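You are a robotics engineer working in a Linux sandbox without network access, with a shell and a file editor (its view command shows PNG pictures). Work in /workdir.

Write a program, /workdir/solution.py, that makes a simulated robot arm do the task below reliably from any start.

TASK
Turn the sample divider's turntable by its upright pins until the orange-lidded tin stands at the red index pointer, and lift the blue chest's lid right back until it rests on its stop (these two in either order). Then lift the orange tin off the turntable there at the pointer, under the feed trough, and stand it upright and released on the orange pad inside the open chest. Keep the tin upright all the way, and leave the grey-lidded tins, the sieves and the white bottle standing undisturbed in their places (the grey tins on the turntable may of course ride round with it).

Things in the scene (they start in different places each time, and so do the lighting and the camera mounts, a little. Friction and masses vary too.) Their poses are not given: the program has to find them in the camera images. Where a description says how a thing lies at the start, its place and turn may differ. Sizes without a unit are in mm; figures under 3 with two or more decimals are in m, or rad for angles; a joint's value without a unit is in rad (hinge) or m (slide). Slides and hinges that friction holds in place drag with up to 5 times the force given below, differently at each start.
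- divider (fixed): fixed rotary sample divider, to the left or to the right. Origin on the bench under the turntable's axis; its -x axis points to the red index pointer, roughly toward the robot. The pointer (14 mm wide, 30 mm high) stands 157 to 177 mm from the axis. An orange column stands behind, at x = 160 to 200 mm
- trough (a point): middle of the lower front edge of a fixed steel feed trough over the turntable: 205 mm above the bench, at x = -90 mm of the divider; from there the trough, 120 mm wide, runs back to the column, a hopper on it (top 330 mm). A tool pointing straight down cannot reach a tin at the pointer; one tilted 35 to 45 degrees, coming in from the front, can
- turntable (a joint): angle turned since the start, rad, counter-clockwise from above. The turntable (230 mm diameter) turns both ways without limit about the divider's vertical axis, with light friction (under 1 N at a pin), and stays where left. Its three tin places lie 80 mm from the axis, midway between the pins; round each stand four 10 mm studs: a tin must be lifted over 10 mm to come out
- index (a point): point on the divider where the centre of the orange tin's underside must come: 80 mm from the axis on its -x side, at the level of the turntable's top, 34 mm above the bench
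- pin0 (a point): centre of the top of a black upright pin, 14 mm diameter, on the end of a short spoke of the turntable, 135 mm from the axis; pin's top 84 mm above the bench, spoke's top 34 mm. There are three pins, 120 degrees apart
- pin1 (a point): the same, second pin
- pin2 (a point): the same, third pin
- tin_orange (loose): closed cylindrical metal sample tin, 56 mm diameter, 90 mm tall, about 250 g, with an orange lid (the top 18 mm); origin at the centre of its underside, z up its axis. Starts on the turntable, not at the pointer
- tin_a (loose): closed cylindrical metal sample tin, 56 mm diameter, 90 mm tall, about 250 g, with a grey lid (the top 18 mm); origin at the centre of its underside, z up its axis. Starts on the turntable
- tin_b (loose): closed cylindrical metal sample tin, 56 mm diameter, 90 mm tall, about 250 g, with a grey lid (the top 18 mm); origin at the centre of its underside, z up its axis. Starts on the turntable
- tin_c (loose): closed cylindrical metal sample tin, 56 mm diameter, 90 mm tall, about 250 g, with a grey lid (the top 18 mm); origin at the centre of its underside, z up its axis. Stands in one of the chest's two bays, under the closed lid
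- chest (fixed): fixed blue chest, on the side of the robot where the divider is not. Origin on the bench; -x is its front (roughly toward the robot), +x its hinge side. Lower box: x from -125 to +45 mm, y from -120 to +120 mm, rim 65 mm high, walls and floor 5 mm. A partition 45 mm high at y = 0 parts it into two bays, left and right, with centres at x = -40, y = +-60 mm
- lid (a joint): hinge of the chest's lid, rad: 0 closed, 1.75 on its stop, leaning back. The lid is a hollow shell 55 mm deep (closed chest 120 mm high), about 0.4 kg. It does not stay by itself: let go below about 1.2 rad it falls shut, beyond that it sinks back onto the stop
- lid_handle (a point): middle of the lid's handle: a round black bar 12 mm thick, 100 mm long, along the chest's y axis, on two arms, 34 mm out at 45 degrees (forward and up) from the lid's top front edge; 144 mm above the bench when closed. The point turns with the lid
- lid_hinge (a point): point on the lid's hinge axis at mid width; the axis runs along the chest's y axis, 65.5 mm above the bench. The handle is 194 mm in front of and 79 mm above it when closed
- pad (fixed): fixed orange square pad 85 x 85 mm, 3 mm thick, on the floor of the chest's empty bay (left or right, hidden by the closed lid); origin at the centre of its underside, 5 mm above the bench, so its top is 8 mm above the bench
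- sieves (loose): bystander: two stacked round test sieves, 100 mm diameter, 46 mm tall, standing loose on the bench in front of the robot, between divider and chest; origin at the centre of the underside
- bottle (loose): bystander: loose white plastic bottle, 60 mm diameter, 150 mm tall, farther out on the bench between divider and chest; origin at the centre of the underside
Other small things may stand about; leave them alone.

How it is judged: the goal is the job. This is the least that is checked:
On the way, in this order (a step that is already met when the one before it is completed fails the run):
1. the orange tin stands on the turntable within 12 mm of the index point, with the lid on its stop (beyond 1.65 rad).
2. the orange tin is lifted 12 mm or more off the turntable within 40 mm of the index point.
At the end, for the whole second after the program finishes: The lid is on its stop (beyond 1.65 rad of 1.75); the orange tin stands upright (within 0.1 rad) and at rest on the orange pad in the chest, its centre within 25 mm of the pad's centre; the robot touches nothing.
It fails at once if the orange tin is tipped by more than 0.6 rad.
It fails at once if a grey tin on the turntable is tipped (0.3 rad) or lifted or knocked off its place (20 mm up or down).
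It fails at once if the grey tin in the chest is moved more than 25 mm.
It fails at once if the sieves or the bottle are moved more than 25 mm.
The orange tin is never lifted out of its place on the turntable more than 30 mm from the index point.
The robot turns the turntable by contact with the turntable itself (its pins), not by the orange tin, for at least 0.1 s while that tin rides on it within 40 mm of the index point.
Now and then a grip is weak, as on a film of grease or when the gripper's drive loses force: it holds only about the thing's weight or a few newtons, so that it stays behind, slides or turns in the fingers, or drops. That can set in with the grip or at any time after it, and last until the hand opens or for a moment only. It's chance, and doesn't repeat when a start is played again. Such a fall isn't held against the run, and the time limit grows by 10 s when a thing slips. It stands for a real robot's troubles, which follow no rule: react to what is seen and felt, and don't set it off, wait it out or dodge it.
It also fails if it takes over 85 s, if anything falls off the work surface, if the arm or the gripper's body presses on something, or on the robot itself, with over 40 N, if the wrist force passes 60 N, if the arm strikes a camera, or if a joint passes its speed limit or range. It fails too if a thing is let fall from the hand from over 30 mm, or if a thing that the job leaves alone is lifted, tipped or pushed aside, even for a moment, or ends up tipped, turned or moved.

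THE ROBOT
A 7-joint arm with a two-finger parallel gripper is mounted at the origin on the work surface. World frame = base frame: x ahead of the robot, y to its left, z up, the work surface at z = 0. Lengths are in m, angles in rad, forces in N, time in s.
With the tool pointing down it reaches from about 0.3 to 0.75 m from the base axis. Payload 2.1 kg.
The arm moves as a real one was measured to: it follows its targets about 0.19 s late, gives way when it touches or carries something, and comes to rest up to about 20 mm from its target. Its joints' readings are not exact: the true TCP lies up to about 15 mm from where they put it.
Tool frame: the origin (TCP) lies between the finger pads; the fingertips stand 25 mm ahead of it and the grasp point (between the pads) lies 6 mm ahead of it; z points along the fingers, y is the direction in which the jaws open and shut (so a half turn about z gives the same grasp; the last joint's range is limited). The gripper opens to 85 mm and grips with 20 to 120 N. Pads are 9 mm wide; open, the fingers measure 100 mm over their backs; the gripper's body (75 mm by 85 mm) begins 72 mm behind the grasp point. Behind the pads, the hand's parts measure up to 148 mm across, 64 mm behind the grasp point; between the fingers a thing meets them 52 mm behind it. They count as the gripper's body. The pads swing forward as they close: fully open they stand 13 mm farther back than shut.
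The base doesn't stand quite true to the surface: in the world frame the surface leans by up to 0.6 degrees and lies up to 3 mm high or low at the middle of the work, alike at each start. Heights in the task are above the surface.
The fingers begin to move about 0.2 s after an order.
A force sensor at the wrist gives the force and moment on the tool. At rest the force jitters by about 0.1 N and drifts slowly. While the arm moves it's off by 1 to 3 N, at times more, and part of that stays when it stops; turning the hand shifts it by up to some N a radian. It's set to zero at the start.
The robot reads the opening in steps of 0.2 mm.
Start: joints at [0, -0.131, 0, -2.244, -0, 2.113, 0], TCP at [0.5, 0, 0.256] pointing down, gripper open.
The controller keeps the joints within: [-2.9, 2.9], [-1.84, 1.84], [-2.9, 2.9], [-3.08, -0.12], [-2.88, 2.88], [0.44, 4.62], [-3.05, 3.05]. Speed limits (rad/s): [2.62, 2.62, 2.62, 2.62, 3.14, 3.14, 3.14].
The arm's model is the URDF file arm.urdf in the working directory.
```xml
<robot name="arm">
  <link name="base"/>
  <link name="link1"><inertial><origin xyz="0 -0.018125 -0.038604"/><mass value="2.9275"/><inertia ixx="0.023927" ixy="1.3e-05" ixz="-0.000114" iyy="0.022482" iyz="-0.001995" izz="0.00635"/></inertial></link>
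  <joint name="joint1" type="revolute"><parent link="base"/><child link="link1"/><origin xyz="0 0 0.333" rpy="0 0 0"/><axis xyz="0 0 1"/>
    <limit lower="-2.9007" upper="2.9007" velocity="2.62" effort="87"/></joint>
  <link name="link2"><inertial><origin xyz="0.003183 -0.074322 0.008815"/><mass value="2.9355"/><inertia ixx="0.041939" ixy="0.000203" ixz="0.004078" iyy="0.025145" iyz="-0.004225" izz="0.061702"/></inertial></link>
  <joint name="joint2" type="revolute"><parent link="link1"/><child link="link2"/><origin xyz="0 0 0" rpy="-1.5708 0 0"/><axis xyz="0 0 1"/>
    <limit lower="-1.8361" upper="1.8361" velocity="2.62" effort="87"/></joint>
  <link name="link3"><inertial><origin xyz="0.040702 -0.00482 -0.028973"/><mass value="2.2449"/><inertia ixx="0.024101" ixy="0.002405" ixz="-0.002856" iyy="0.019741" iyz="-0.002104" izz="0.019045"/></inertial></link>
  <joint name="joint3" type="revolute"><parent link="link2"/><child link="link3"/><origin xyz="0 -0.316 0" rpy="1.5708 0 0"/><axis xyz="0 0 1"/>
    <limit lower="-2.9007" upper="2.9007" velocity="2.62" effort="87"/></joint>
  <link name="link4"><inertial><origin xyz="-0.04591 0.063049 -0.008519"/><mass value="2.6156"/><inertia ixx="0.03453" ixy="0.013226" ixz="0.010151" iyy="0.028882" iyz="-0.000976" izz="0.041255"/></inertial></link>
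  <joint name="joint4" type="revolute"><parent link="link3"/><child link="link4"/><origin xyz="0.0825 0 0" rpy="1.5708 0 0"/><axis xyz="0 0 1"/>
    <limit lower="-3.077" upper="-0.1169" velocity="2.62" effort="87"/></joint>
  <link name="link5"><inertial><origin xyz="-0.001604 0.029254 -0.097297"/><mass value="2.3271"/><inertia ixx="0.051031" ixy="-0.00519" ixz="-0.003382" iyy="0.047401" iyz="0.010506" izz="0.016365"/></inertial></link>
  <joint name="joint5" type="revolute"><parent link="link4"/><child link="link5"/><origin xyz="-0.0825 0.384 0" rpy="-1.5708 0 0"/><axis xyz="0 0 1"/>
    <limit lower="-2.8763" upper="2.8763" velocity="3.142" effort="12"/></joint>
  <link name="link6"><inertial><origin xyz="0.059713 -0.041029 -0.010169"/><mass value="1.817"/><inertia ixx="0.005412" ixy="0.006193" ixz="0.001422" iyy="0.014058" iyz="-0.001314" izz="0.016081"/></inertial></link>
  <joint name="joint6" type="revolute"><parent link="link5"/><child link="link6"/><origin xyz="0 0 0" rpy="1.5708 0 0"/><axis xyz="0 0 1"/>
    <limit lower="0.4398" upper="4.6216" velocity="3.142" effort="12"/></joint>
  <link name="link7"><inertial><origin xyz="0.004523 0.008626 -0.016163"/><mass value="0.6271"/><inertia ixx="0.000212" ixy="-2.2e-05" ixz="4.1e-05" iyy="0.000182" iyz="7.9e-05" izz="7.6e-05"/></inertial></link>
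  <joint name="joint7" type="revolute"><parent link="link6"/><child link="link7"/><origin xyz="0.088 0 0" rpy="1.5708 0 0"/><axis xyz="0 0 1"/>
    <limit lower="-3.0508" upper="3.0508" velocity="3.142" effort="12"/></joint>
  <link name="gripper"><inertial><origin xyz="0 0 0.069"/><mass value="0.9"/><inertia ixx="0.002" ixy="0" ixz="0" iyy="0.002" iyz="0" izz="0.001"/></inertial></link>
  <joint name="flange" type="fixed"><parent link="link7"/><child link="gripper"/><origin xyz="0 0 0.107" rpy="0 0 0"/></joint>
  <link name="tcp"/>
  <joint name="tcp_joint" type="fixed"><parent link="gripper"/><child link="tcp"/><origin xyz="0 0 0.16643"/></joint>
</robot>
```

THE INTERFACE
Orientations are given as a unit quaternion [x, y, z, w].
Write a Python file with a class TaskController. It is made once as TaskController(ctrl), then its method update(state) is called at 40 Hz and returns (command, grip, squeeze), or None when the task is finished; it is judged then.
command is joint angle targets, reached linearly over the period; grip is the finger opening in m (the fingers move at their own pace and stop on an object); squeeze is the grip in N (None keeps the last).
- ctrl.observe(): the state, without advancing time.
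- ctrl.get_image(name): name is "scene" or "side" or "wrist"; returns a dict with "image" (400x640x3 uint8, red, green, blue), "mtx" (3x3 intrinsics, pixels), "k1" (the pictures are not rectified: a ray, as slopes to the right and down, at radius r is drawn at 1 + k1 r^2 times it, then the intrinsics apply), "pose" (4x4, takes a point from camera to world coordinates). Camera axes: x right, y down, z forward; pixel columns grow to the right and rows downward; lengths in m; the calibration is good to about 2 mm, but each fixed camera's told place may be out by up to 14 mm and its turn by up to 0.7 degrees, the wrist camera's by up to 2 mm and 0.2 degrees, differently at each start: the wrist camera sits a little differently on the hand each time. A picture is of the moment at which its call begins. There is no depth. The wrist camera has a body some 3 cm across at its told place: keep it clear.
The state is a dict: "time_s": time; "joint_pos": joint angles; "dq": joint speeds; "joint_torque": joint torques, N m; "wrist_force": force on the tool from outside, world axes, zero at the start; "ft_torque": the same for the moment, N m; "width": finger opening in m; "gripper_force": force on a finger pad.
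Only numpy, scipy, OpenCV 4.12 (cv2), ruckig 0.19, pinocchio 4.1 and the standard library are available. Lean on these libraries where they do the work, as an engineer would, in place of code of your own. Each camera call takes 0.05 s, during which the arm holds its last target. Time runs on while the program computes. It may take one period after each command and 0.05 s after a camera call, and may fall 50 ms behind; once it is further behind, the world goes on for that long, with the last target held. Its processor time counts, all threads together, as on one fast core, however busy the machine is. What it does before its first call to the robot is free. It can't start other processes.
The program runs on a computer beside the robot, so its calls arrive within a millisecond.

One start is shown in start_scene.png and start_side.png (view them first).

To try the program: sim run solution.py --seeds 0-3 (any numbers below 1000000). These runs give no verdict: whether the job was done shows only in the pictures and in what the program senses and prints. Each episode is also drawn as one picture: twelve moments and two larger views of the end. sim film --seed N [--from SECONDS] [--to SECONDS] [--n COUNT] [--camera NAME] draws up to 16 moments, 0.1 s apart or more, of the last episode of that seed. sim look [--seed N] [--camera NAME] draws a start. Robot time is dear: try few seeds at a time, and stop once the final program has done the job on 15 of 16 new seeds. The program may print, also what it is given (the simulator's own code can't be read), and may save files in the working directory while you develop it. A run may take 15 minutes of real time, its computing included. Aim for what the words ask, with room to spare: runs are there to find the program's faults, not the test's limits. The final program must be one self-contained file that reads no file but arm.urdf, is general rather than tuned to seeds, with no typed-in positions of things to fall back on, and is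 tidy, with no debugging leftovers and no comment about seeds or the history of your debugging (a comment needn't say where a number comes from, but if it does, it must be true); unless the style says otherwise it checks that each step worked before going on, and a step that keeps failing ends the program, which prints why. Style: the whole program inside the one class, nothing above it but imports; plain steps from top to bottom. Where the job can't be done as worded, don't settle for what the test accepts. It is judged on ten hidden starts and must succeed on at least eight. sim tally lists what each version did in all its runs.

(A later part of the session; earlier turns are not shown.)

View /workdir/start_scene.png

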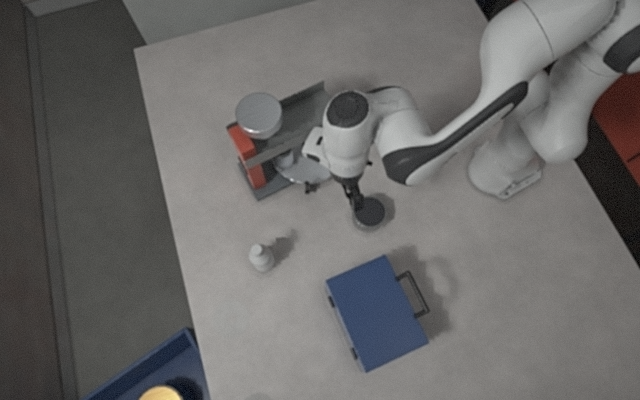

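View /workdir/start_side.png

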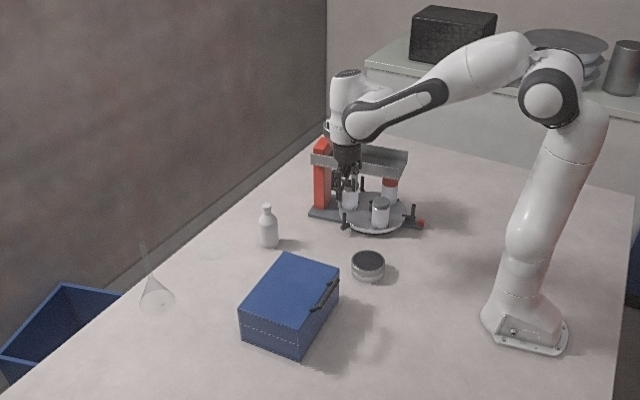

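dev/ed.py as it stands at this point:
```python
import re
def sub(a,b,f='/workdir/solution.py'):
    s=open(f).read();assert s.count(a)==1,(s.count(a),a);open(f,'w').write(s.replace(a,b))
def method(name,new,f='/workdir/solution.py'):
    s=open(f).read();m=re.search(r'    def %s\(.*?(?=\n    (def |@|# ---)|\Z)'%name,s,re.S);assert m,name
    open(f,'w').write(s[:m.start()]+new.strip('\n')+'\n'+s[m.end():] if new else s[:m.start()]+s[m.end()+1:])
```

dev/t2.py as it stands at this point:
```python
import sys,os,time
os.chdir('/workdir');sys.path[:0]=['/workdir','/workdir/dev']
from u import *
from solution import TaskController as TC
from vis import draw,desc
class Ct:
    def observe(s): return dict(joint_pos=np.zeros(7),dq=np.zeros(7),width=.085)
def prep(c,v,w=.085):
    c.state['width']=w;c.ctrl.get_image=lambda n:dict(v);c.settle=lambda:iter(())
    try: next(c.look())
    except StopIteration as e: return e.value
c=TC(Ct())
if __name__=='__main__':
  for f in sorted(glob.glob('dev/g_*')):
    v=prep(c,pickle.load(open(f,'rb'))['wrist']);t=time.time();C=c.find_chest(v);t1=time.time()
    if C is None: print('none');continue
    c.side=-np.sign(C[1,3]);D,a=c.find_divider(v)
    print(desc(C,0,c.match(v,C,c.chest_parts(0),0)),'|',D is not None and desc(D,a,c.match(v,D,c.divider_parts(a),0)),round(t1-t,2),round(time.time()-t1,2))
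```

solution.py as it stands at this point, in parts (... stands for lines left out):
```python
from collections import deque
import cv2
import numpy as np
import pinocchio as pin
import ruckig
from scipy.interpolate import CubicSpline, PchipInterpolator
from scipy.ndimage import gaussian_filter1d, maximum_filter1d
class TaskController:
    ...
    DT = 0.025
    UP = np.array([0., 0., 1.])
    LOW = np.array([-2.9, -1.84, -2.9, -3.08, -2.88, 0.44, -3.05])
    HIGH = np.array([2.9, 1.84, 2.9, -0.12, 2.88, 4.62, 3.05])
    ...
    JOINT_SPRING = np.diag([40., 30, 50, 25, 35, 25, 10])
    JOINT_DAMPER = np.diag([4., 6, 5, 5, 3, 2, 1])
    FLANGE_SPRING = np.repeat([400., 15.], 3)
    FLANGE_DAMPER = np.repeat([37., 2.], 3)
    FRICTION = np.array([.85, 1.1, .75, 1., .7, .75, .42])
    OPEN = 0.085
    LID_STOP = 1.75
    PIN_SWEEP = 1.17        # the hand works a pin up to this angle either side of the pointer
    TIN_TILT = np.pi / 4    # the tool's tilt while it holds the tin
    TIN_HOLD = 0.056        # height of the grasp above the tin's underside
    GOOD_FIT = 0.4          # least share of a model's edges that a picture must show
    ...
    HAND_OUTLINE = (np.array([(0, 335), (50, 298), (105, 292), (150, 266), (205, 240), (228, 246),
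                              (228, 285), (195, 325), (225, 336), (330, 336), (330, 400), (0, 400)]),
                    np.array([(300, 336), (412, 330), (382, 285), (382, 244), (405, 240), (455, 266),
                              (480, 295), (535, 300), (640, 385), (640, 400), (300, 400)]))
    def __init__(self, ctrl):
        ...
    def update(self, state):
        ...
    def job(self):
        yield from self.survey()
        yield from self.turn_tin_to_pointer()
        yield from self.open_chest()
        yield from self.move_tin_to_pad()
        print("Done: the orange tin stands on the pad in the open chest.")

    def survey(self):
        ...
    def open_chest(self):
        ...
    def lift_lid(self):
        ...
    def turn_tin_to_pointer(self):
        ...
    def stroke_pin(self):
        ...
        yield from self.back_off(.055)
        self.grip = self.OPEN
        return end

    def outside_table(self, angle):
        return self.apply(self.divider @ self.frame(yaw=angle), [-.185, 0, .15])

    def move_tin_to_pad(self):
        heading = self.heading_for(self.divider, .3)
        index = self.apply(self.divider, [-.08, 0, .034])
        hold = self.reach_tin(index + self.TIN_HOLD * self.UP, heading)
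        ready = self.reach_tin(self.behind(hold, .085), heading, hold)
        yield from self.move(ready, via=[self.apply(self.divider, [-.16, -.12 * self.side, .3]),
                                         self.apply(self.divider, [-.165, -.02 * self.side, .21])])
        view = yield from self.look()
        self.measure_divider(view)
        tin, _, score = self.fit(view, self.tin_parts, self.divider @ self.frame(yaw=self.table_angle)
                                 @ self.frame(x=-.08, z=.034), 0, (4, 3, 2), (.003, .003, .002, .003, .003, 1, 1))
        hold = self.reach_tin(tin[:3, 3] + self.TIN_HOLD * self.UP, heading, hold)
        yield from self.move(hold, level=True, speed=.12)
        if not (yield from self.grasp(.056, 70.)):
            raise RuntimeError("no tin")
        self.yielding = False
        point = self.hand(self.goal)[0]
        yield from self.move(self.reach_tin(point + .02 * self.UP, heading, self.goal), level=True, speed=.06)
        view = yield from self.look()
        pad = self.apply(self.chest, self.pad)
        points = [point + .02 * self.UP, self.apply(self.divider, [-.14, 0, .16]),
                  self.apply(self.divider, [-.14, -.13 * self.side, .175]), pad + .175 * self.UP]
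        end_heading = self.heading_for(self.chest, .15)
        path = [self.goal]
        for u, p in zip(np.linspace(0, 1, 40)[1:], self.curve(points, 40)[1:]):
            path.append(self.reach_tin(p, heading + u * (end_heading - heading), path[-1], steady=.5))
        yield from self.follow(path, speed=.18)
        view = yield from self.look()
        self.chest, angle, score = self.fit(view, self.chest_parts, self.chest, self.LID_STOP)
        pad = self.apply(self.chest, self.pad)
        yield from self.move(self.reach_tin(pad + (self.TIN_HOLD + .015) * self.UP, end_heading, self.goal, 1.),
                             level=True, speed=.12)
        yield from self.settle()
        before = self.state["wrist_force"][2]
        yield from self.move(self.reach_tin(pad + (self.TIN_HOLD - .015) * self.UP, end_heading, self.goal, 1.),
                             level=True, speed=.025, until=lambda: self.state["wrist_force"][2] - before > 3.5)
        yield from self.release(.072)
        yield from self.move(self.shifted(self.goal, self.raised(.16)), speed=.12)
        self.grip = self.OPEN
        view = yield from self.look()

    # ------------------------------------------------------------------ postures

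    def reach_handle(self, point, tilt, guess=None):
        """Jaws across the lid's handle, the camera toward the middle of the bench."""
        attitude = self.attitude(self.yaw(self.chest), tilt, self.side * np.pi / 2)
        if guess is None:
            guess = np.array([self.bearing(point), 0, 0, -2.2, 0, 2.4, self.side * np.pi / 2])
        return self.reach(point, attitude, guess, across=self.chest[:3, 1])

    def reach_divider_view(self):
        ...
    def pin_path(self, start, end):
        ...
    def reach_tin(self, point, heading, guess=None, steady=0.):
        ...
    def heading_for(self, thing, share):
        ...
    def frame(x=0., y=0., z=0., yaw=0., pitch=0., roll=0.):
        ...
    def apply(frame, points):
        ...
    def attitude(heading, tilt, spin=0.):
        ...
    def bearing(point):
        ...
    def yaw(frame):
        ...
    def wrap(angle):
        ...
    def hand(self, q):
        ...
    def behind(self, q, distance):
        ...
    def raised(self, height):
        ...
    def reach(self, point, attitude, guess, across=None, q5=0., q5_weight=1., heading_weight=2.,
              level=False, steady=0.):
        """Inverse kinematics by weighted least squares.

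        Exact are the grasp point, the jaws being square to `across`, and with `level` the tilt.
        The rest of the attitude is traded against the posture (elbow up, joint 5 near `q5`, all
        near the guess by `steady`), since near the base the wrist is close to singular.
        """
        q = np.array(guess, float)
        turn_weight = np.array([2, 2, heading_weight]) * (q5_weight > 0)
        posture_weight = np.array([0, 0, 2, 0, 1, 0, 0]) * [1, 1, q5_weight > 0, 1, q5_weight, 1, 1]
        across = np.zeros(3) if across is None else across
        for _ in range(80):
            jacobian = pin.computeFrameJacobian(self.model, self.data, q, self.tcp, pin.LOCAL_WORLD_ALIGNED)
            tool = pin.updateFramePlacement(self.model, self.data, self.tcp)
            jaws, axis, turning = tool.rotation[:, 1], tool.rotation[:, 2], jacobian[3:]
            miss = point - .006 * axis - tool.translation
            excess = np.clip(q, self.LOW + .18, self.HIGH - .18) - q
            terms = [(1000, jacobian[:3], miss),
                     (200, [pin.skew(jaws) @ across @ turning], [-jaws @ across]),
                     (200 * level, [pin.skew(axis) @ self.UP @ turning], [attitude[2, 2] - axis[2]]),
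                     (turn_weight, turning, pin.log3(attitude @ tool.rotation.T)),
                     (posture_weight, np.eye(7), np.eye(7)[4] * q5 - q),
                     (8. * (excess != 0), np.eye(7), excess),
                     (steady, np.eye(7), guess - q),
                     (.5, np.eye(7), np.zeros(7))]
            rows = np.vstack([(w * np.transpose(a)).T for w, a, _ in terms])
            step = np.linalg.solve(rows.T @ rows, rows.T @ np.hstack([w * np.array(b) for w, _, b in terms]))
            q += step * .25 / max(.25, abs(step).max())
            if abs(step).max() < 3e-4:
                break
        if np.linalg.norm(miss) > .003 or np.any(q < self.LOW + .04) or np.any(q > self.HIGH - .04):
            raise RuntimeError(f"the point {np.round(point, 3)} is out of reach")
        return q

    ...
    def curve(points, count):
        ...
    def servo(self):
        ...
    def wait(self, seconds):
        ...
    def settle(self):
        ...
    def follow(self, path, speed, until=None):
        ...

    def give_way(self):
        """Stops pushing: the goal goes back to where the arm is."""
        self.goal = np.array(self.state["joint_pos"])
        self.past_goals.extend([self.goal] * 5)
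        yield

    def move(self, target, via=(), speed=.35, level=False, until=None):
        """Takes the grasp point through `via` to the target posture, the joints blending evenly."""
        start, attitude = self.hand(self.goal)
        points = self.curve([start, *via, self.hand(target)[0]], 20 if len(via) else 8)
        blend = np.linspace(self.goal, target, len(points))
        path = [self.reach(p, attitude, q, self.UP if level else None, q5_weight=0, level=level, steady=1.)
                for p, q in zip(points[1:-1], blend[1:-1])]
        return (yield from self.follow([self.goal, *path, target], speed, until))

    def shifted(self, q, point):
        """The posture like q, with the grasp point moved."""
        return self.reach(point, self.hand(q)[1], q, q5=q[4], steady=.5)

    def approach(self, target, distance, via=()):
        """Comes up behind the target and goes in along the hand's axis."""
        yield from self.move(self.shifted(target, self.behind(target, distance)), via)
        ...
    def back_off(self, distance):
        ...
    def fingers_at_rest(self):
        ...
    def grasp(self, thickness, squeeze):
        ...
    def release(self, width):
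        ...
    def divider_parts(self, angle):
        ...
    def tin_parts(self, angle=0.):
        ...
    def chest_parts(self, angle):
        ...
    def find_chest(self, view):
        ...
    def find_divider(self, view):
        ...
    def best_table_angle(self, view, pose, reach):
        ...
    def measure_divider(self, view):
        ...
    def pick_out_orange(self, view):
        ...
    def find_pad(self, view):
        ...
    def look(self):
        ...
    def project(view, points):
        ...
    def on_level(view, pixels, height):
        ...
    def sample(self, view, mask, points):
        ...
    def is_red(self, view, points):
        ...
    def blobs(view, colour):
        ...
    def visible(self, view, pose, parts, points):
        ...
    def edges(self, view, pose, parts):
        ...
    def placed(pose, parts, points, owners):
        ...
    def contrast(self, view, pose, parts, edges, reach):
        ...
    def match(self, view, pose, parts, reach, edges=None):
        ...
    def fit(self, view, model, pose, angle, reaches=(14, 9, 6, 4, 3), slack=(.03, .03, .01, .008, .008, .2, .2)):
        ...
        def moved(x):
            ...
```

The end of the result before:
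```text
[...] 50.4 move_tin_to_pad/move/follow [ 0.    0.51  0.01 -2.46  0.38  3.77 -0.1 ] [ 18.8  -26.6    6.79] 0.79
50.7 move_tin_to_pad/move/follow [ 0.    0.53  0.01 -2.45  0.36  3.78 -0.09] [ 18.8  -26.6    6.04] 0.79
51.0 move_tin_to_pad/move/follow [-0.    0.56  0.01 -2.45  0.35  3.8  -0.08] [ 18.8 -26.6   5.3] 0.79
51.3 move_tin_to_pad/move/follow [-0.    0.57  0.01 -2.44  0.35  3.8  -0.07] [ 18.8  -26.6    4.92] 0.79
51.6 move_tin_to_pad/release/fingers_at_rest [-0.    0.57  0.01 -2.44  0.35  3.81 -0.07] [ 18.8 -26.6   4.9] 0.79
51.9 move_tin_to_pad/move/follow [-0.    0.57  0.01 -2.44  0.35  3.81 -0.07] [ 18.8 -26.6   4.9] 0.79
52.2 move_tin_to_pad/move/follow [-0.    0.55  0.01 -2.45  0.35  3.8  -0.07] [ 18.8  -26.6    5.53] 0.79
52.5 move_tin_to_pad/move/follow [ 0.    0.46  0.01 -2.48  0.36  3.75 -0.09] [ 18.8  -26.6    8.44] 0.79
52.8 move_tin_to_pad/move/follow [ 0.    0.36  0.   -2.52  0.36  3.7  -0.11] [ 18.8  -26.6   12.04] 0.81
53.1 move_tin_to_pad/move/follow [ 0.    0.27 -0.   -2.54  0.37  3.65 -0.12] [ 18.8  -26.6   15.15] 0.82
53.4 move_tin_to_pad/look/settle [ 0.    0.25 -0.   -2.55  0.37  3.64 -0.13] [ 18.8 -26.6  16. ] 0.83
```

```bash
cd /workdir; cat > dev/e2.py <<'E'
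from ed import *
sub("""        turn_weight = np.array([2, 2, heading_weight]) * (q5_weight > 0)
""","""        turn_weight = np.array([2, 2, heading_weight])
""")
sub("""        for _ in range(80):
            jacobian""","""        for damping in np.linspace(.5, 8, 60):
            jacobian""")
sub("(.5, np.eye(7), np.zeros(7))]","(damping, np.eye(7), np.zeros(7))]")
method('move','''
    def move(self, target, via=(), speed=.35, level=False, until=None):
        """Takes the grasp point through `via` to the target posture, attitude and joints blending evenly."""
        (start, first), (end, last) = self.hand(self.goal), self.hand(target)
        points = self.curve([start, *via, end], 20 if len(via) else 8)
        shares, turn = np.linspace(0, 1, len(points)), pin.log3(last @ first.T)
        path = [self.reach(point, pin.exp3(share * turn) @ first, self.goal + share * (target - self.goal),
                           self.UP if level else None, q5_weight=0, heading_weight=1, level=level, steady=1.5)
                for point, share in zip(points[1:-1], shares[1:-1])]
        return (yield from self.follow([self.goal, *path, target], speed, until))
''')
method('move_tin_to_pad','''
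    def move_tin_to_pad(self):
        heading = self.heading_for(self.divider, .3)
        hold = self.reach_tin(self.apply(self.divider, [-.08, 0, .034 + self.TIN_HOLD]), heading)
        path = self.carry_path(self.reach_tin(self.behind(hold, .085), heading, hold))
        yield from self.move(path[-1])
        view = yield from self.look()
        self.chest, angle, score = self.fit(view, self.chest_parts, self.chest, self.LID_STOP)
        yield from self.follow(path[::-1], speed=.3)
        view = yield from self.look()
        self.measure_divider(view)
        tin, _, score = self.fit(view, self.tin_parts, self.divider @ self.frame(yaw=self.table_angle)
                                 @ self.frame(x=-.08, z=.034), 0, (4, 3, 2), (.003, .003, .002, .003, .003, 1, 1))
        hold = self.reach_tin(tin[:3, 3] + self.TIN_HOLD * self.UP, heading, hold)
        yield from self.move(hold, level=True, speed=.12)
        if not (yield from self.grasp(.056, 70.)):
            raise RuntimeError("no tin")
        self.yielding = False
        point = self.hand(self.goal)[0]
        yield from self.move(self.reach_tin(point + .02 * self.UP, heading, self.goal), level=True, speed=.06)
        view = yield from self.look()
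        yield from self.follow(self.carry_path(self.goal, [self.apply(self.divider, [-.135, 0, .155])]), speed=.18)
        view = yield from self.look()
        pad, end_heading = self.apply(self.chest, self.pad), self.heading_for(self.chest, .15)
        yield from self.move(self.reach_tin(pad + (self.TIN_HOLD + .015) * self.UP, end_heading, self.goal, 1.),
                             level=True, speed=.12)
        yield from self.settle()
        before = self.state["wrist_force"][2]
        yield from self.move(self.reach_tin(pad + (self.TIN_HOLD - .015) * self.UP, end_heading, self.goal, 1.),
                             level=True, speed=.025, until=lambda: self.state["wrist_force"][2] - before > 3.5)
        yield from self.release(.072)
        yield from self.move(self.shifted(self.goal, self.raised(.16)), speed=.12)
        self.grip = self.OPEN
        view = yield from self.look()

    def carry_path(self, start, via=()):
        """From in front of the divider, round the trough and the open lid, to above the pad."""
        point, attitude = self.hand(start)
        points = [point, *via, self.apply(self.divider, [-.14, -.11 * self.side, .175]),
                  self.apply(self.chest, [-.06, .15 * self.side, .18]), self.apply(self.chest, self.pad) + .172 * self.UP]
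        headings = np.linspace(self.bearing(attitude[:, 2]), self.heading_for(self.chest, .15), 30)
        path = [start]
        for point, heading in zip(self.curve(points, 30)[1:], headings[1:]):
            path.append(self.reach_tin(point, heading, path[-1], steady=.5))
        return path
''')
E
cd dev; python3 e2.py; cd ..; export OMP_NUM_THREADS=1; python3 dev/offline.py 120
```

```text
time [41.7  50.91 67.2 ]
-v median -1.371
     118 -1.464 29.5 move_tin_to_pad/follow [ 0.62 -0.15  0.04  0.56  0.21 -0.23  1.08  1.  ]
     3 -1.447 43.4 move_tin_to_pad/follow [ 0.58  0.12 -0.21  0.43 -0.34  0.04  1.24 -1.  ]
     53 -1.447 32.2 move_tin_to_pad/follow [ 0.53  0.33  0.21  0.45 -0.35  0.26 -1.15 -1.  ]
-a median -4.305
     101 -8.525 43.3 move_tin_to_pad/move/follow [ 0.55 -0.14 -0.27  0.53  0.34  0.08  1.17  1.  ]
     80 -7.433 8.3 turn_tin_to_pointer/stroke_pin/approach [ 0.55  0.15 -0.14  0.49 -0.24 -0.15  3.17  1.  ]
     60 -7.022 9.2 turn_tin_to_pointer/stroke_pin/approach [ 0.54 -0.15 -0.15  0.58  0.2  -0.18 -1.45 -1.  ]
trough median 0.018
     4 0.0 0.1 survey/move/follow [ 0.55  0.09  0.24  0.55 -0.26 -0.03  1.18  1.  ]
     31 0.0 0.1 survey/move/follow [ 0.58  0.09 -0.14  0.52 -0.24 -0.19 -1.43  1.  ]
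     56 0.0 0.1 survey/move/follow [ 0.56 -0.09  0.26  0.51  0.28 -0.26  3.02  1.  ]
box median 0.008
     0 0.008 41.4 move_tin_to_pad/move/follow [ 0.49  0.36 -0.27  0.53 -0.12 -0.23 -1.21  1.  ]
     1 0.008 44.8 move_tin_to_pad/move/follow [ 0.47 -0.35  0.1   0.51  0.18  0.18 -1.34  1.  ]
     2 0.008 50.5 move_tin_to_pad/move/follow [ 0.62  0.14  0.03  0.51 -0.2  -0.19  3.08 -1.  ]
greytin median 0.028
     98 0.019 51.7 move_tin_to_pad/move/follow [ 0.48 -0.37  0.18  0.44  0.32 -0.26 -1.11  1.  ]
     27 0.02 52.0 move_tin_to_pad/move/follow [ 0.49 -0.32  0.2   0.43  0.35 -0.15  1.28  1.  ]
     37 0.02 61.0 move_tin_to_pad/move/follow [ 0.45 -0.34  0.19  0.45  0.3  -0.24  2.97  1.  ]
self median 0.205
     16 0.18 4.3 turn_tin_to_pointer/move/follow [ 0.45  0.32  0.23  0.63 -0.23  0.23 -0.68  1.  ]
     115 0.181 22.3 open_chest/move/follow [ 0.51  0.23  0.19  0.49 -0.4  -0.18 -1.11  1.  ]
     15 0.183 4.0 turn_tin_to_pointer/move/follow [ 0.47  0.3   0.27  0.58 -0.13 -0.16  0.91  1.  ]
lim median 0.142
     4 0.097 41.9 move_tin_to_pad/move/follow [ 0.55  0.09  0.24  0.55 -0.26 -0.03  1.18  1.  ]
     53 0.121 32.3 move_tin_to_pad/follow [ 0.53  0.33  0.21  0.45 -0.35  0.26 -1.15 -1.  ]
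     27 0.125 32.2 move_tin_to_pad/follow [ 0.49 -0.32  0.2   0.43  0.35 -0.15  1.28  1.  ]
-q3 median -0.15
     87 -0.217 15.2 open_chest/move/follow [ 0.46  0.33 -0.26  0.52 -0.27 -0.26  1.09  1.  ]
     70 -0.208 21.9 open_chest/move/follow [ 0.47  0.29  0.14  0.56 -0.37 -0.23  1.22 -1.  ]
     64 -0.205 14.7 open_chest/move/follow [ 0.44  0.33 -0.26  0.63 -0.19 -0.05 -0.68  1.  ]
tins median 0.05
     87 0.036 10.1 turn_tin_to_pointer/stroke_pin/back_off [ 0.46  0.33 -0.26  0.52 -0.27 -0.26  1.09  1.  ]
     54 0.037 9.3 turn_tin_to_pointer/stroke_pin/release [ 0.47 -0.35  0.23  0.43  0.33 -0.23 -0.79 -1.  ]
     34 0.039 12.8 turn_tin_to_pointer/move/follow [ 0.46 -0.32  0.26  0.49  0.27 -0.15  2.97 -1.  ]
lid median 0.017
     0 0.017 24.2 open_chest/move/follow [ 0.49  0.36 -0.27  0.53 -0.12 -0.23 -1.21  1.  ]
     1 0.017 25.3 open_chest/move/follow [ 0.47 -0.35  0.1   0.51  0.18  0.18 -1.34  1.  ]
     2 0.017 32.9 open_chest/move/follow [ 0.62  0.14  0.03  0.51 -0.2  -0.19  3.08 -1.  ]
-tilt median -0.001
     3 -0.013 43.3 move_tin_to_pad/follow [ 0.58  0.12 -0.21  0.43 -0.34  0.04  1.24 -1.  ]
     42 -0.013 46.8 move_tin_to_pad/follow [ 0.48 -0.36 -0.17  0.5   0.39 -0.26 -0.84  1.  ]
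     37 -0.01 57.1 move_tin_to_pad/follow [ 0.45 -0.34  0.19  0.45  0.3  -0.24  2.97  1.  ]
-off median -0.109
     54 -1.138 42.2 move_tin_to_pad/move/follow [ 0.47 -0.35  0.23  0.43  0.33 -0.23 -0.79 -1.  ]
     102 -1.011 47.4 move_tin_to_pad/move/follow [ 0.55 -0.14 -0.22  0.46  0.31 -0.26  0.75 -1.  ]
     34 -0.782 51.8 move_tin_to_pad/move/follow [ 0.46 -0.32  0.26  0.49  0.27 -0.15  2.97 -1.  ]
```

```bash
cd /workdir; cat > dev/wrap.py <<'E'


import pickle as _pk, time as _tm
_Base = TaskController
class TaskController(_Base):
    def __init__(s, ctrl):
        s._log=[];s._views=[];s._last='';s._depth=0;s._id=_tm.time_ns();super().__init__(ctrl);print('id',s._id)
        np.set_printoptions(precision=3,suppress=True,linewidth=200)
    def _ph(s):
        g=s.steps;n=[]
        while g is not None and hasattr(g,'gi_code'): n.append(g.gi_code.co_name);g=g.gi_yieldfrom
        return '/'.join(x for x in n[1:] if x!='_w')
    def _save(s): _pk.dump((s._views,s._log),open('/workdir/dev/r_%d.pkl'%s._id,'wb'))
    def update(s,st):
        try: o=super().update(st)
        except Exception: s._save();raise
        s._log.append(dict(st,goal=s.past_goals[0],cmd=None if o is None else o[0],ph=s._ph(),grip=s.grip,I=s.integral))
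        if o is None: s._save()
        return o
    def look(s,*a,**k):
        v=yield from super().look(*a,**k)
        v['fits']=[];s._views.append(dict({k:v[k] for k in('image','mtx','k1','pose','fits')},t=s.state['time_s'],width=s.state['width'],q=s.state['joint_pos']))
        return v
    def fit(s,view,model,pose,angle,*a,**k):
        r=super().fit(view,model,pose,angle,*a,**k)
        if 'fits' in view: view['fits'].append((model.__name__,pose,r,model(r[1])))
        return r
E
cat > dev/go.sh <<'E'
cd /workdir; cat solution.py dev/wrap.py > dev/logged.py; sim run dev/logged.py --seeds $1 | tee dev/last.txt | grep -v drawn
python3 - <<'P'
import re,os
for s,i in re.findall(r'seed (\d+):(?:(?!\nseed).)*?id (\d+)',open('/workdir/dev/last.txt').read(),re.S):
    if os.path.exists(f'/workdir/dev/r_{i}.pkl'): os.rename(f'/workdir/dev/r_{i}.pkl',f'/workdir/dev/run{s}.pkl')
P
grep drawn dev/last.txt | tail -1
E
cat > dev/show.py <<'E'
from t2 import *
import itertools
V,L=pickle.load(open(f'dev/run{sys.argv[1]}.pkl','rb'));ims=[]
for v in V:
    w=prep(c,v,v['width']);im=v['image'].copy();best={}
    for n,p0,r,parts in v['fits']:
        if n not in best or r[2]>best[n][1][2]: best[n]=(p0,r,parts)
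    for n,(p0,r,parts) in best.items():
        print('%.1f'%v['t'],n,desc(*r),'shift',((r[0]-p0)[:3,3]*1000).round(1));e=c.edges(w,r[0],parts)
        for u in c.project(w,c.placed(r[0],parts,e[0],e[2])): cv2.circle(im,tuple(u.round().astype(int).tolist()),0,(0,255,0),-1)
    cv2.putText(im,'%.1f'%v['t'],(5,20),0,.6,(255,255,0),2);ims.append(im)
while len(ims)%3: ims.append(ims[0]*0)
cv2.imwrite('dev/m.png',np.vstack([np.hstack(ims[i:i+3]) for i in range(0,len(ims),3)])[...,::-1])
key=lambda l:re.sub('/(settle|wait|give_way|fingers_at_rest).*','',l['ph'])
import re
for k,g in itertools.groupby(L,key):
    g=list(g);E=np.array([c.hand(l['joint_pos'])[0]-c.hand(l['goal'])[0] for l in g])*1000;F=np.array([l['wrist_force'] for l in g])
    print('%5.1f %-52s err max %4.1f end %4.1f |F|max %4.1f Fend %s w %.1f gf %.0f'%(g[0]['time_s'],k,np.linalg.norm(E,axis=1).max(),np.linalg.norm(E[-1]),np.linalg.norm(F,axis=1).max(),F[-1].round(1),g[-1]['width']*1000,g[-1]['gripper_force']))
E
bash dev/go.sh 0-1; python3 dev/show.py 0
```

```text
seed 0: ran (6.22 s, 0.49 s of it while the program computed)
  peaks (forces smoothed over 0.04 s; joint_speed as a share of its limit): {'wrist_N': 1.87, 'joint_speed': 0.42}
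  printed:
    id 1799218119702426615
    Stopped at 4.8 s: the divider is not recognised from close by
seed 1: ran (27.61 s, 1.48 s of it while the program computed)
  peaks (forces smoothed over 0.04 s; joint_speed as a share of its limit): {'wrist_N': 10.34, 'joint_speed': 0.42}
  printed:
    id 1799218119702732509
    Stopped at 26.2 s: the chest is not recognised from close by
2 run
seed 1 drawn, picture: /workdir/pics/film_18_1.png
1.4 <lambda> [ 516.9 -241.7   11.9] rpy [-0.003 -0.002  0.045] ang 0.000 score 0.79 shift [-4.5  3.2 11.9]
1.4 divider_parts [549.5 242.7  -1.9] rpy [-0.002 -0.008 -0.228] ang -0.750 score 0.66 shift [-1.  -0.3 -1.9]
4.8 divider_parts [560.3 244.2 -11.4] rpy [ 0.002 -0.006 -0.213] ang -0.974 score 0.32 shift [ 0.3 -3.2 -1. ]
  0.0 survey/move/follow                                   err max  4.0 end  2.2 |F|max  2.6 Fend [-0.1  0.   0.4] w 85.0 gf 0
  1.3 survey/look/look                                     err max  2.4 end  2.1 |F|max  0.4 Fend [ 0.1  0.1 -0.3] w 85.0 gf 0
  1.4 turn_tin_to_pointer/move/follow                      err max  2.4 end  1.6 |F|max  2.4 Fend [-0.3  0.1 -0.5] w 85.0 gf 0
  4.6 turn_tin_to_pointer/look/look                        err max  2.1 end  2.1 |F|max  0.8 Fend [-0.4  0.1  0. ] w 85.0 gf 0
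  4.8                                                      err max  2.0 end  2.0 |F|max  0.5 Fend [-0.4 -0.1  0.3] w 85.0 gf 0
```

View /workdir/dev/m.png

```bash
cd /workdir; cp dev/m.png dev/m0.png; sed -i "s#'dev/m.png'#'dev/m%s.png'%(sys.argv[2] if len(sys.argv)>2 else '')#" dev/show.py; python3 dev/show.py 1 2
```

View /workdir/dev/m2.png

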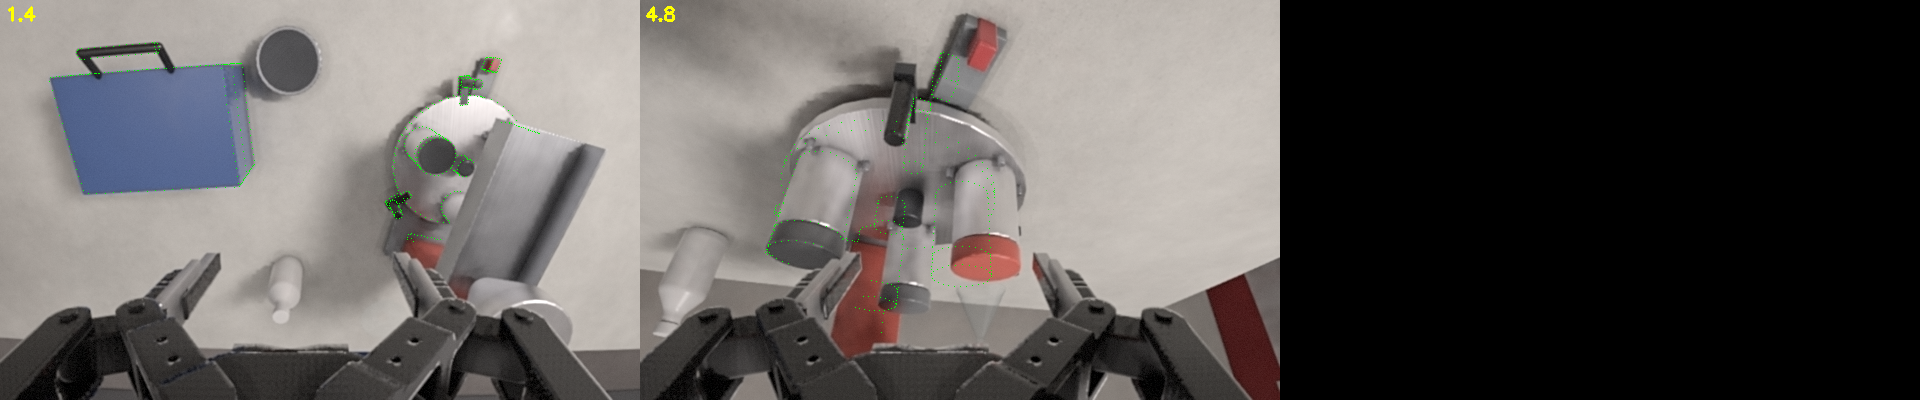

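```text
1.4 <lambda> [535.3 323.9  -1.4] rpy [-0.003 -0.007 -0.078] ang 0.000 score 0.79 shift [-1.  -7.8 -1.4]
1.4 divider_parts [ 577.5 -203.     8. ] rpy [-0.002 -0.002  0.151] ang 0.888 score 0.60 shift [-0.9  5.7  8. ]
5.2 divider_parts [ 569.5 -196.5    4.9] rpy [-0.002  0.003  0.148] ang 0.911 score 0.70 shift [ 1.1 -0.4 -3.1]
13.9 divider_parts [ 568.5 -197.     4.7] rpy [-0.004  0.01   0.145] ang 0.065 score 0.73 shift [-0.2 -0.  -0.1]
21.7 divider_parts [ 568.6 -197.     4.7] rpy [-0.005  0.008  0.145] ang 0.038 score 0.73 shift [-1.   0.3 -0. ]
26.2 chest_parts [539.1 330.   -1. ] rpy [-0.004 -0.008 -0.078] ang 1.308 score 0.15 shift [3.7 6.1 0.4]
  0.0 survey/move/follow                                   err max  4.0 end  2.2 |F|max  2.4 Fend [-0.2  0.1  0.7] w 85.0 gf 0
  1.3 survey/look/look                                     err max  2.4 end  2.1 |F|max  0.4 Fend [0.3 0.2 0. ] w 85.0 gf 0
  1.4 turn_tin_to_pointer/move/follow                      err max  2.5 end  1.7 |F|max  2.7 Fend [-1.2  0.2 -0.7] w 85.0 gf 0
  4.9 turn_tin_to_pointer/look/look                        err max  2.3 end  2.1 |F|max  1.3 Fend [-0.9  0.3  0.4] w 85.0 gf 0
  5.2 turn_tin_to_pointer/stroke_pin/approach/move/follow  err max  2.2 end  0.2 |F|max  2.5 Fend [-0.6  0.3  0. ] w 49.9 gf 0
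  7.7 turn_tin_to_pointer/stroke_pin/grasp                 err max  0.4 end  0.4 |F|max  6.6 Fend [-0.5 -0.1 -0.4] w 12.9 gf 22
  8.5 turn_tin_to_pointer/stroke_pin/follow                err max  8.3 end  6.4 |F|max 11.6 Fend [-8.8  3.6  6.5] w 12.9 gf 23
 10.2 turn_tin_to_pointer/stroke_pin                       err max  6.5 end  6.5 |F|max 11.3 Fend [-8.7  3.   6.3] w 12.9 gf 23
 10.5 turn_tin_to_pointer/stroke_pin/release               err max  0.1 end  0.1 |F|max 11.1 Fend [-0.9  0.1  0.5] w 44.9 gf 0
 11.1 turn_tin_to_pointer/stroke_pin/back_off/move/follow  err max  1.6 end  0.5 |F|max  2.1 Fend [-1.   0.2  0.2] w 44.9 gf 0
 12.2 turn_tin_to_pointer/move/follow                      err max  3.5 end  2.1 |F|max  2.5 Fend [-0.9 -0.2  0.5] w 85.0 gf 0
 13.6 turn_tin_to_pointer/look/look                        err max  2.1 end  0.4 |F|max  1.1 Fend [-0.8  0.  -0.1] w 85.0 gf 0
 13.9 turn_tin_to_pointer/stroke_pin/approach/move/follow  err max  3.4 end  0.6 |F|max  3.3 Fend [-1.3  0.1 -0. ] w 49.9 gf 0
 16.6 turn_tin_to_pointer/stroke_pin/grasp                 err max  2.2 end  2.1 |F|max  6.8 Fend [-4.5  3.   4.1] w 13.1 gf 23
 17.3 turn_tin_to_pointer/stroke_pin/follow                err max  2.3 end  1.7 |F|max  6.4 Fend [-3.8  1.4  2.6] w 13.1 gf 23
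 18.1 turn_tin_to_pointer/stroke_pin                       err max  1.8 end  1.8 |F|max  5.8 Fend [-4.2  1.8  3.1] w 13.1 gf 23
 18.4 turn_tin_to_pointer/stroke_pin/release               err max  0.1 end  0.1 |F|max  5.6 Fend [-1.  -0.2  0.4] w 44.9 gf 0
 18.9 turn_tin_to_pointer/stroke_pin/back_off/move/follow  err max  2.4 end  0.4 |F|max  2.3 Fend [-1.2  0.2  0.3] w 44.9 gf 0
 20.0 turn_tin_to_pointer/move/follow                      err max  3.5 end  2.1 |F|max  2.8 Fend [-1.  -0.4  0.5] w 85.0 gf 0
 21.4 turn_tin_to_pointer/look/look                        err max  2.2 end  0.4 |F|max  1.2 Fend [-0.9  0.   0.4] w 85.0 gf 0
 21.7 open_chest/move/follow                               err max  2.4 end  1.8 |F|max  3.5 Fend [0.5 2.2 0.2] w 85.0 gf 0
 26.0 open_chest/look/look                                 err max  1.8 end  1.5 |F|max  1.7 Fend [0.4 1.2 0.1] w 85.0 gf 0
 26.2                                                      err max  1.3 end  1.3 |F|max  1.5 Fend [0.4 1.5 0.1] w 85.0 gf 0
```

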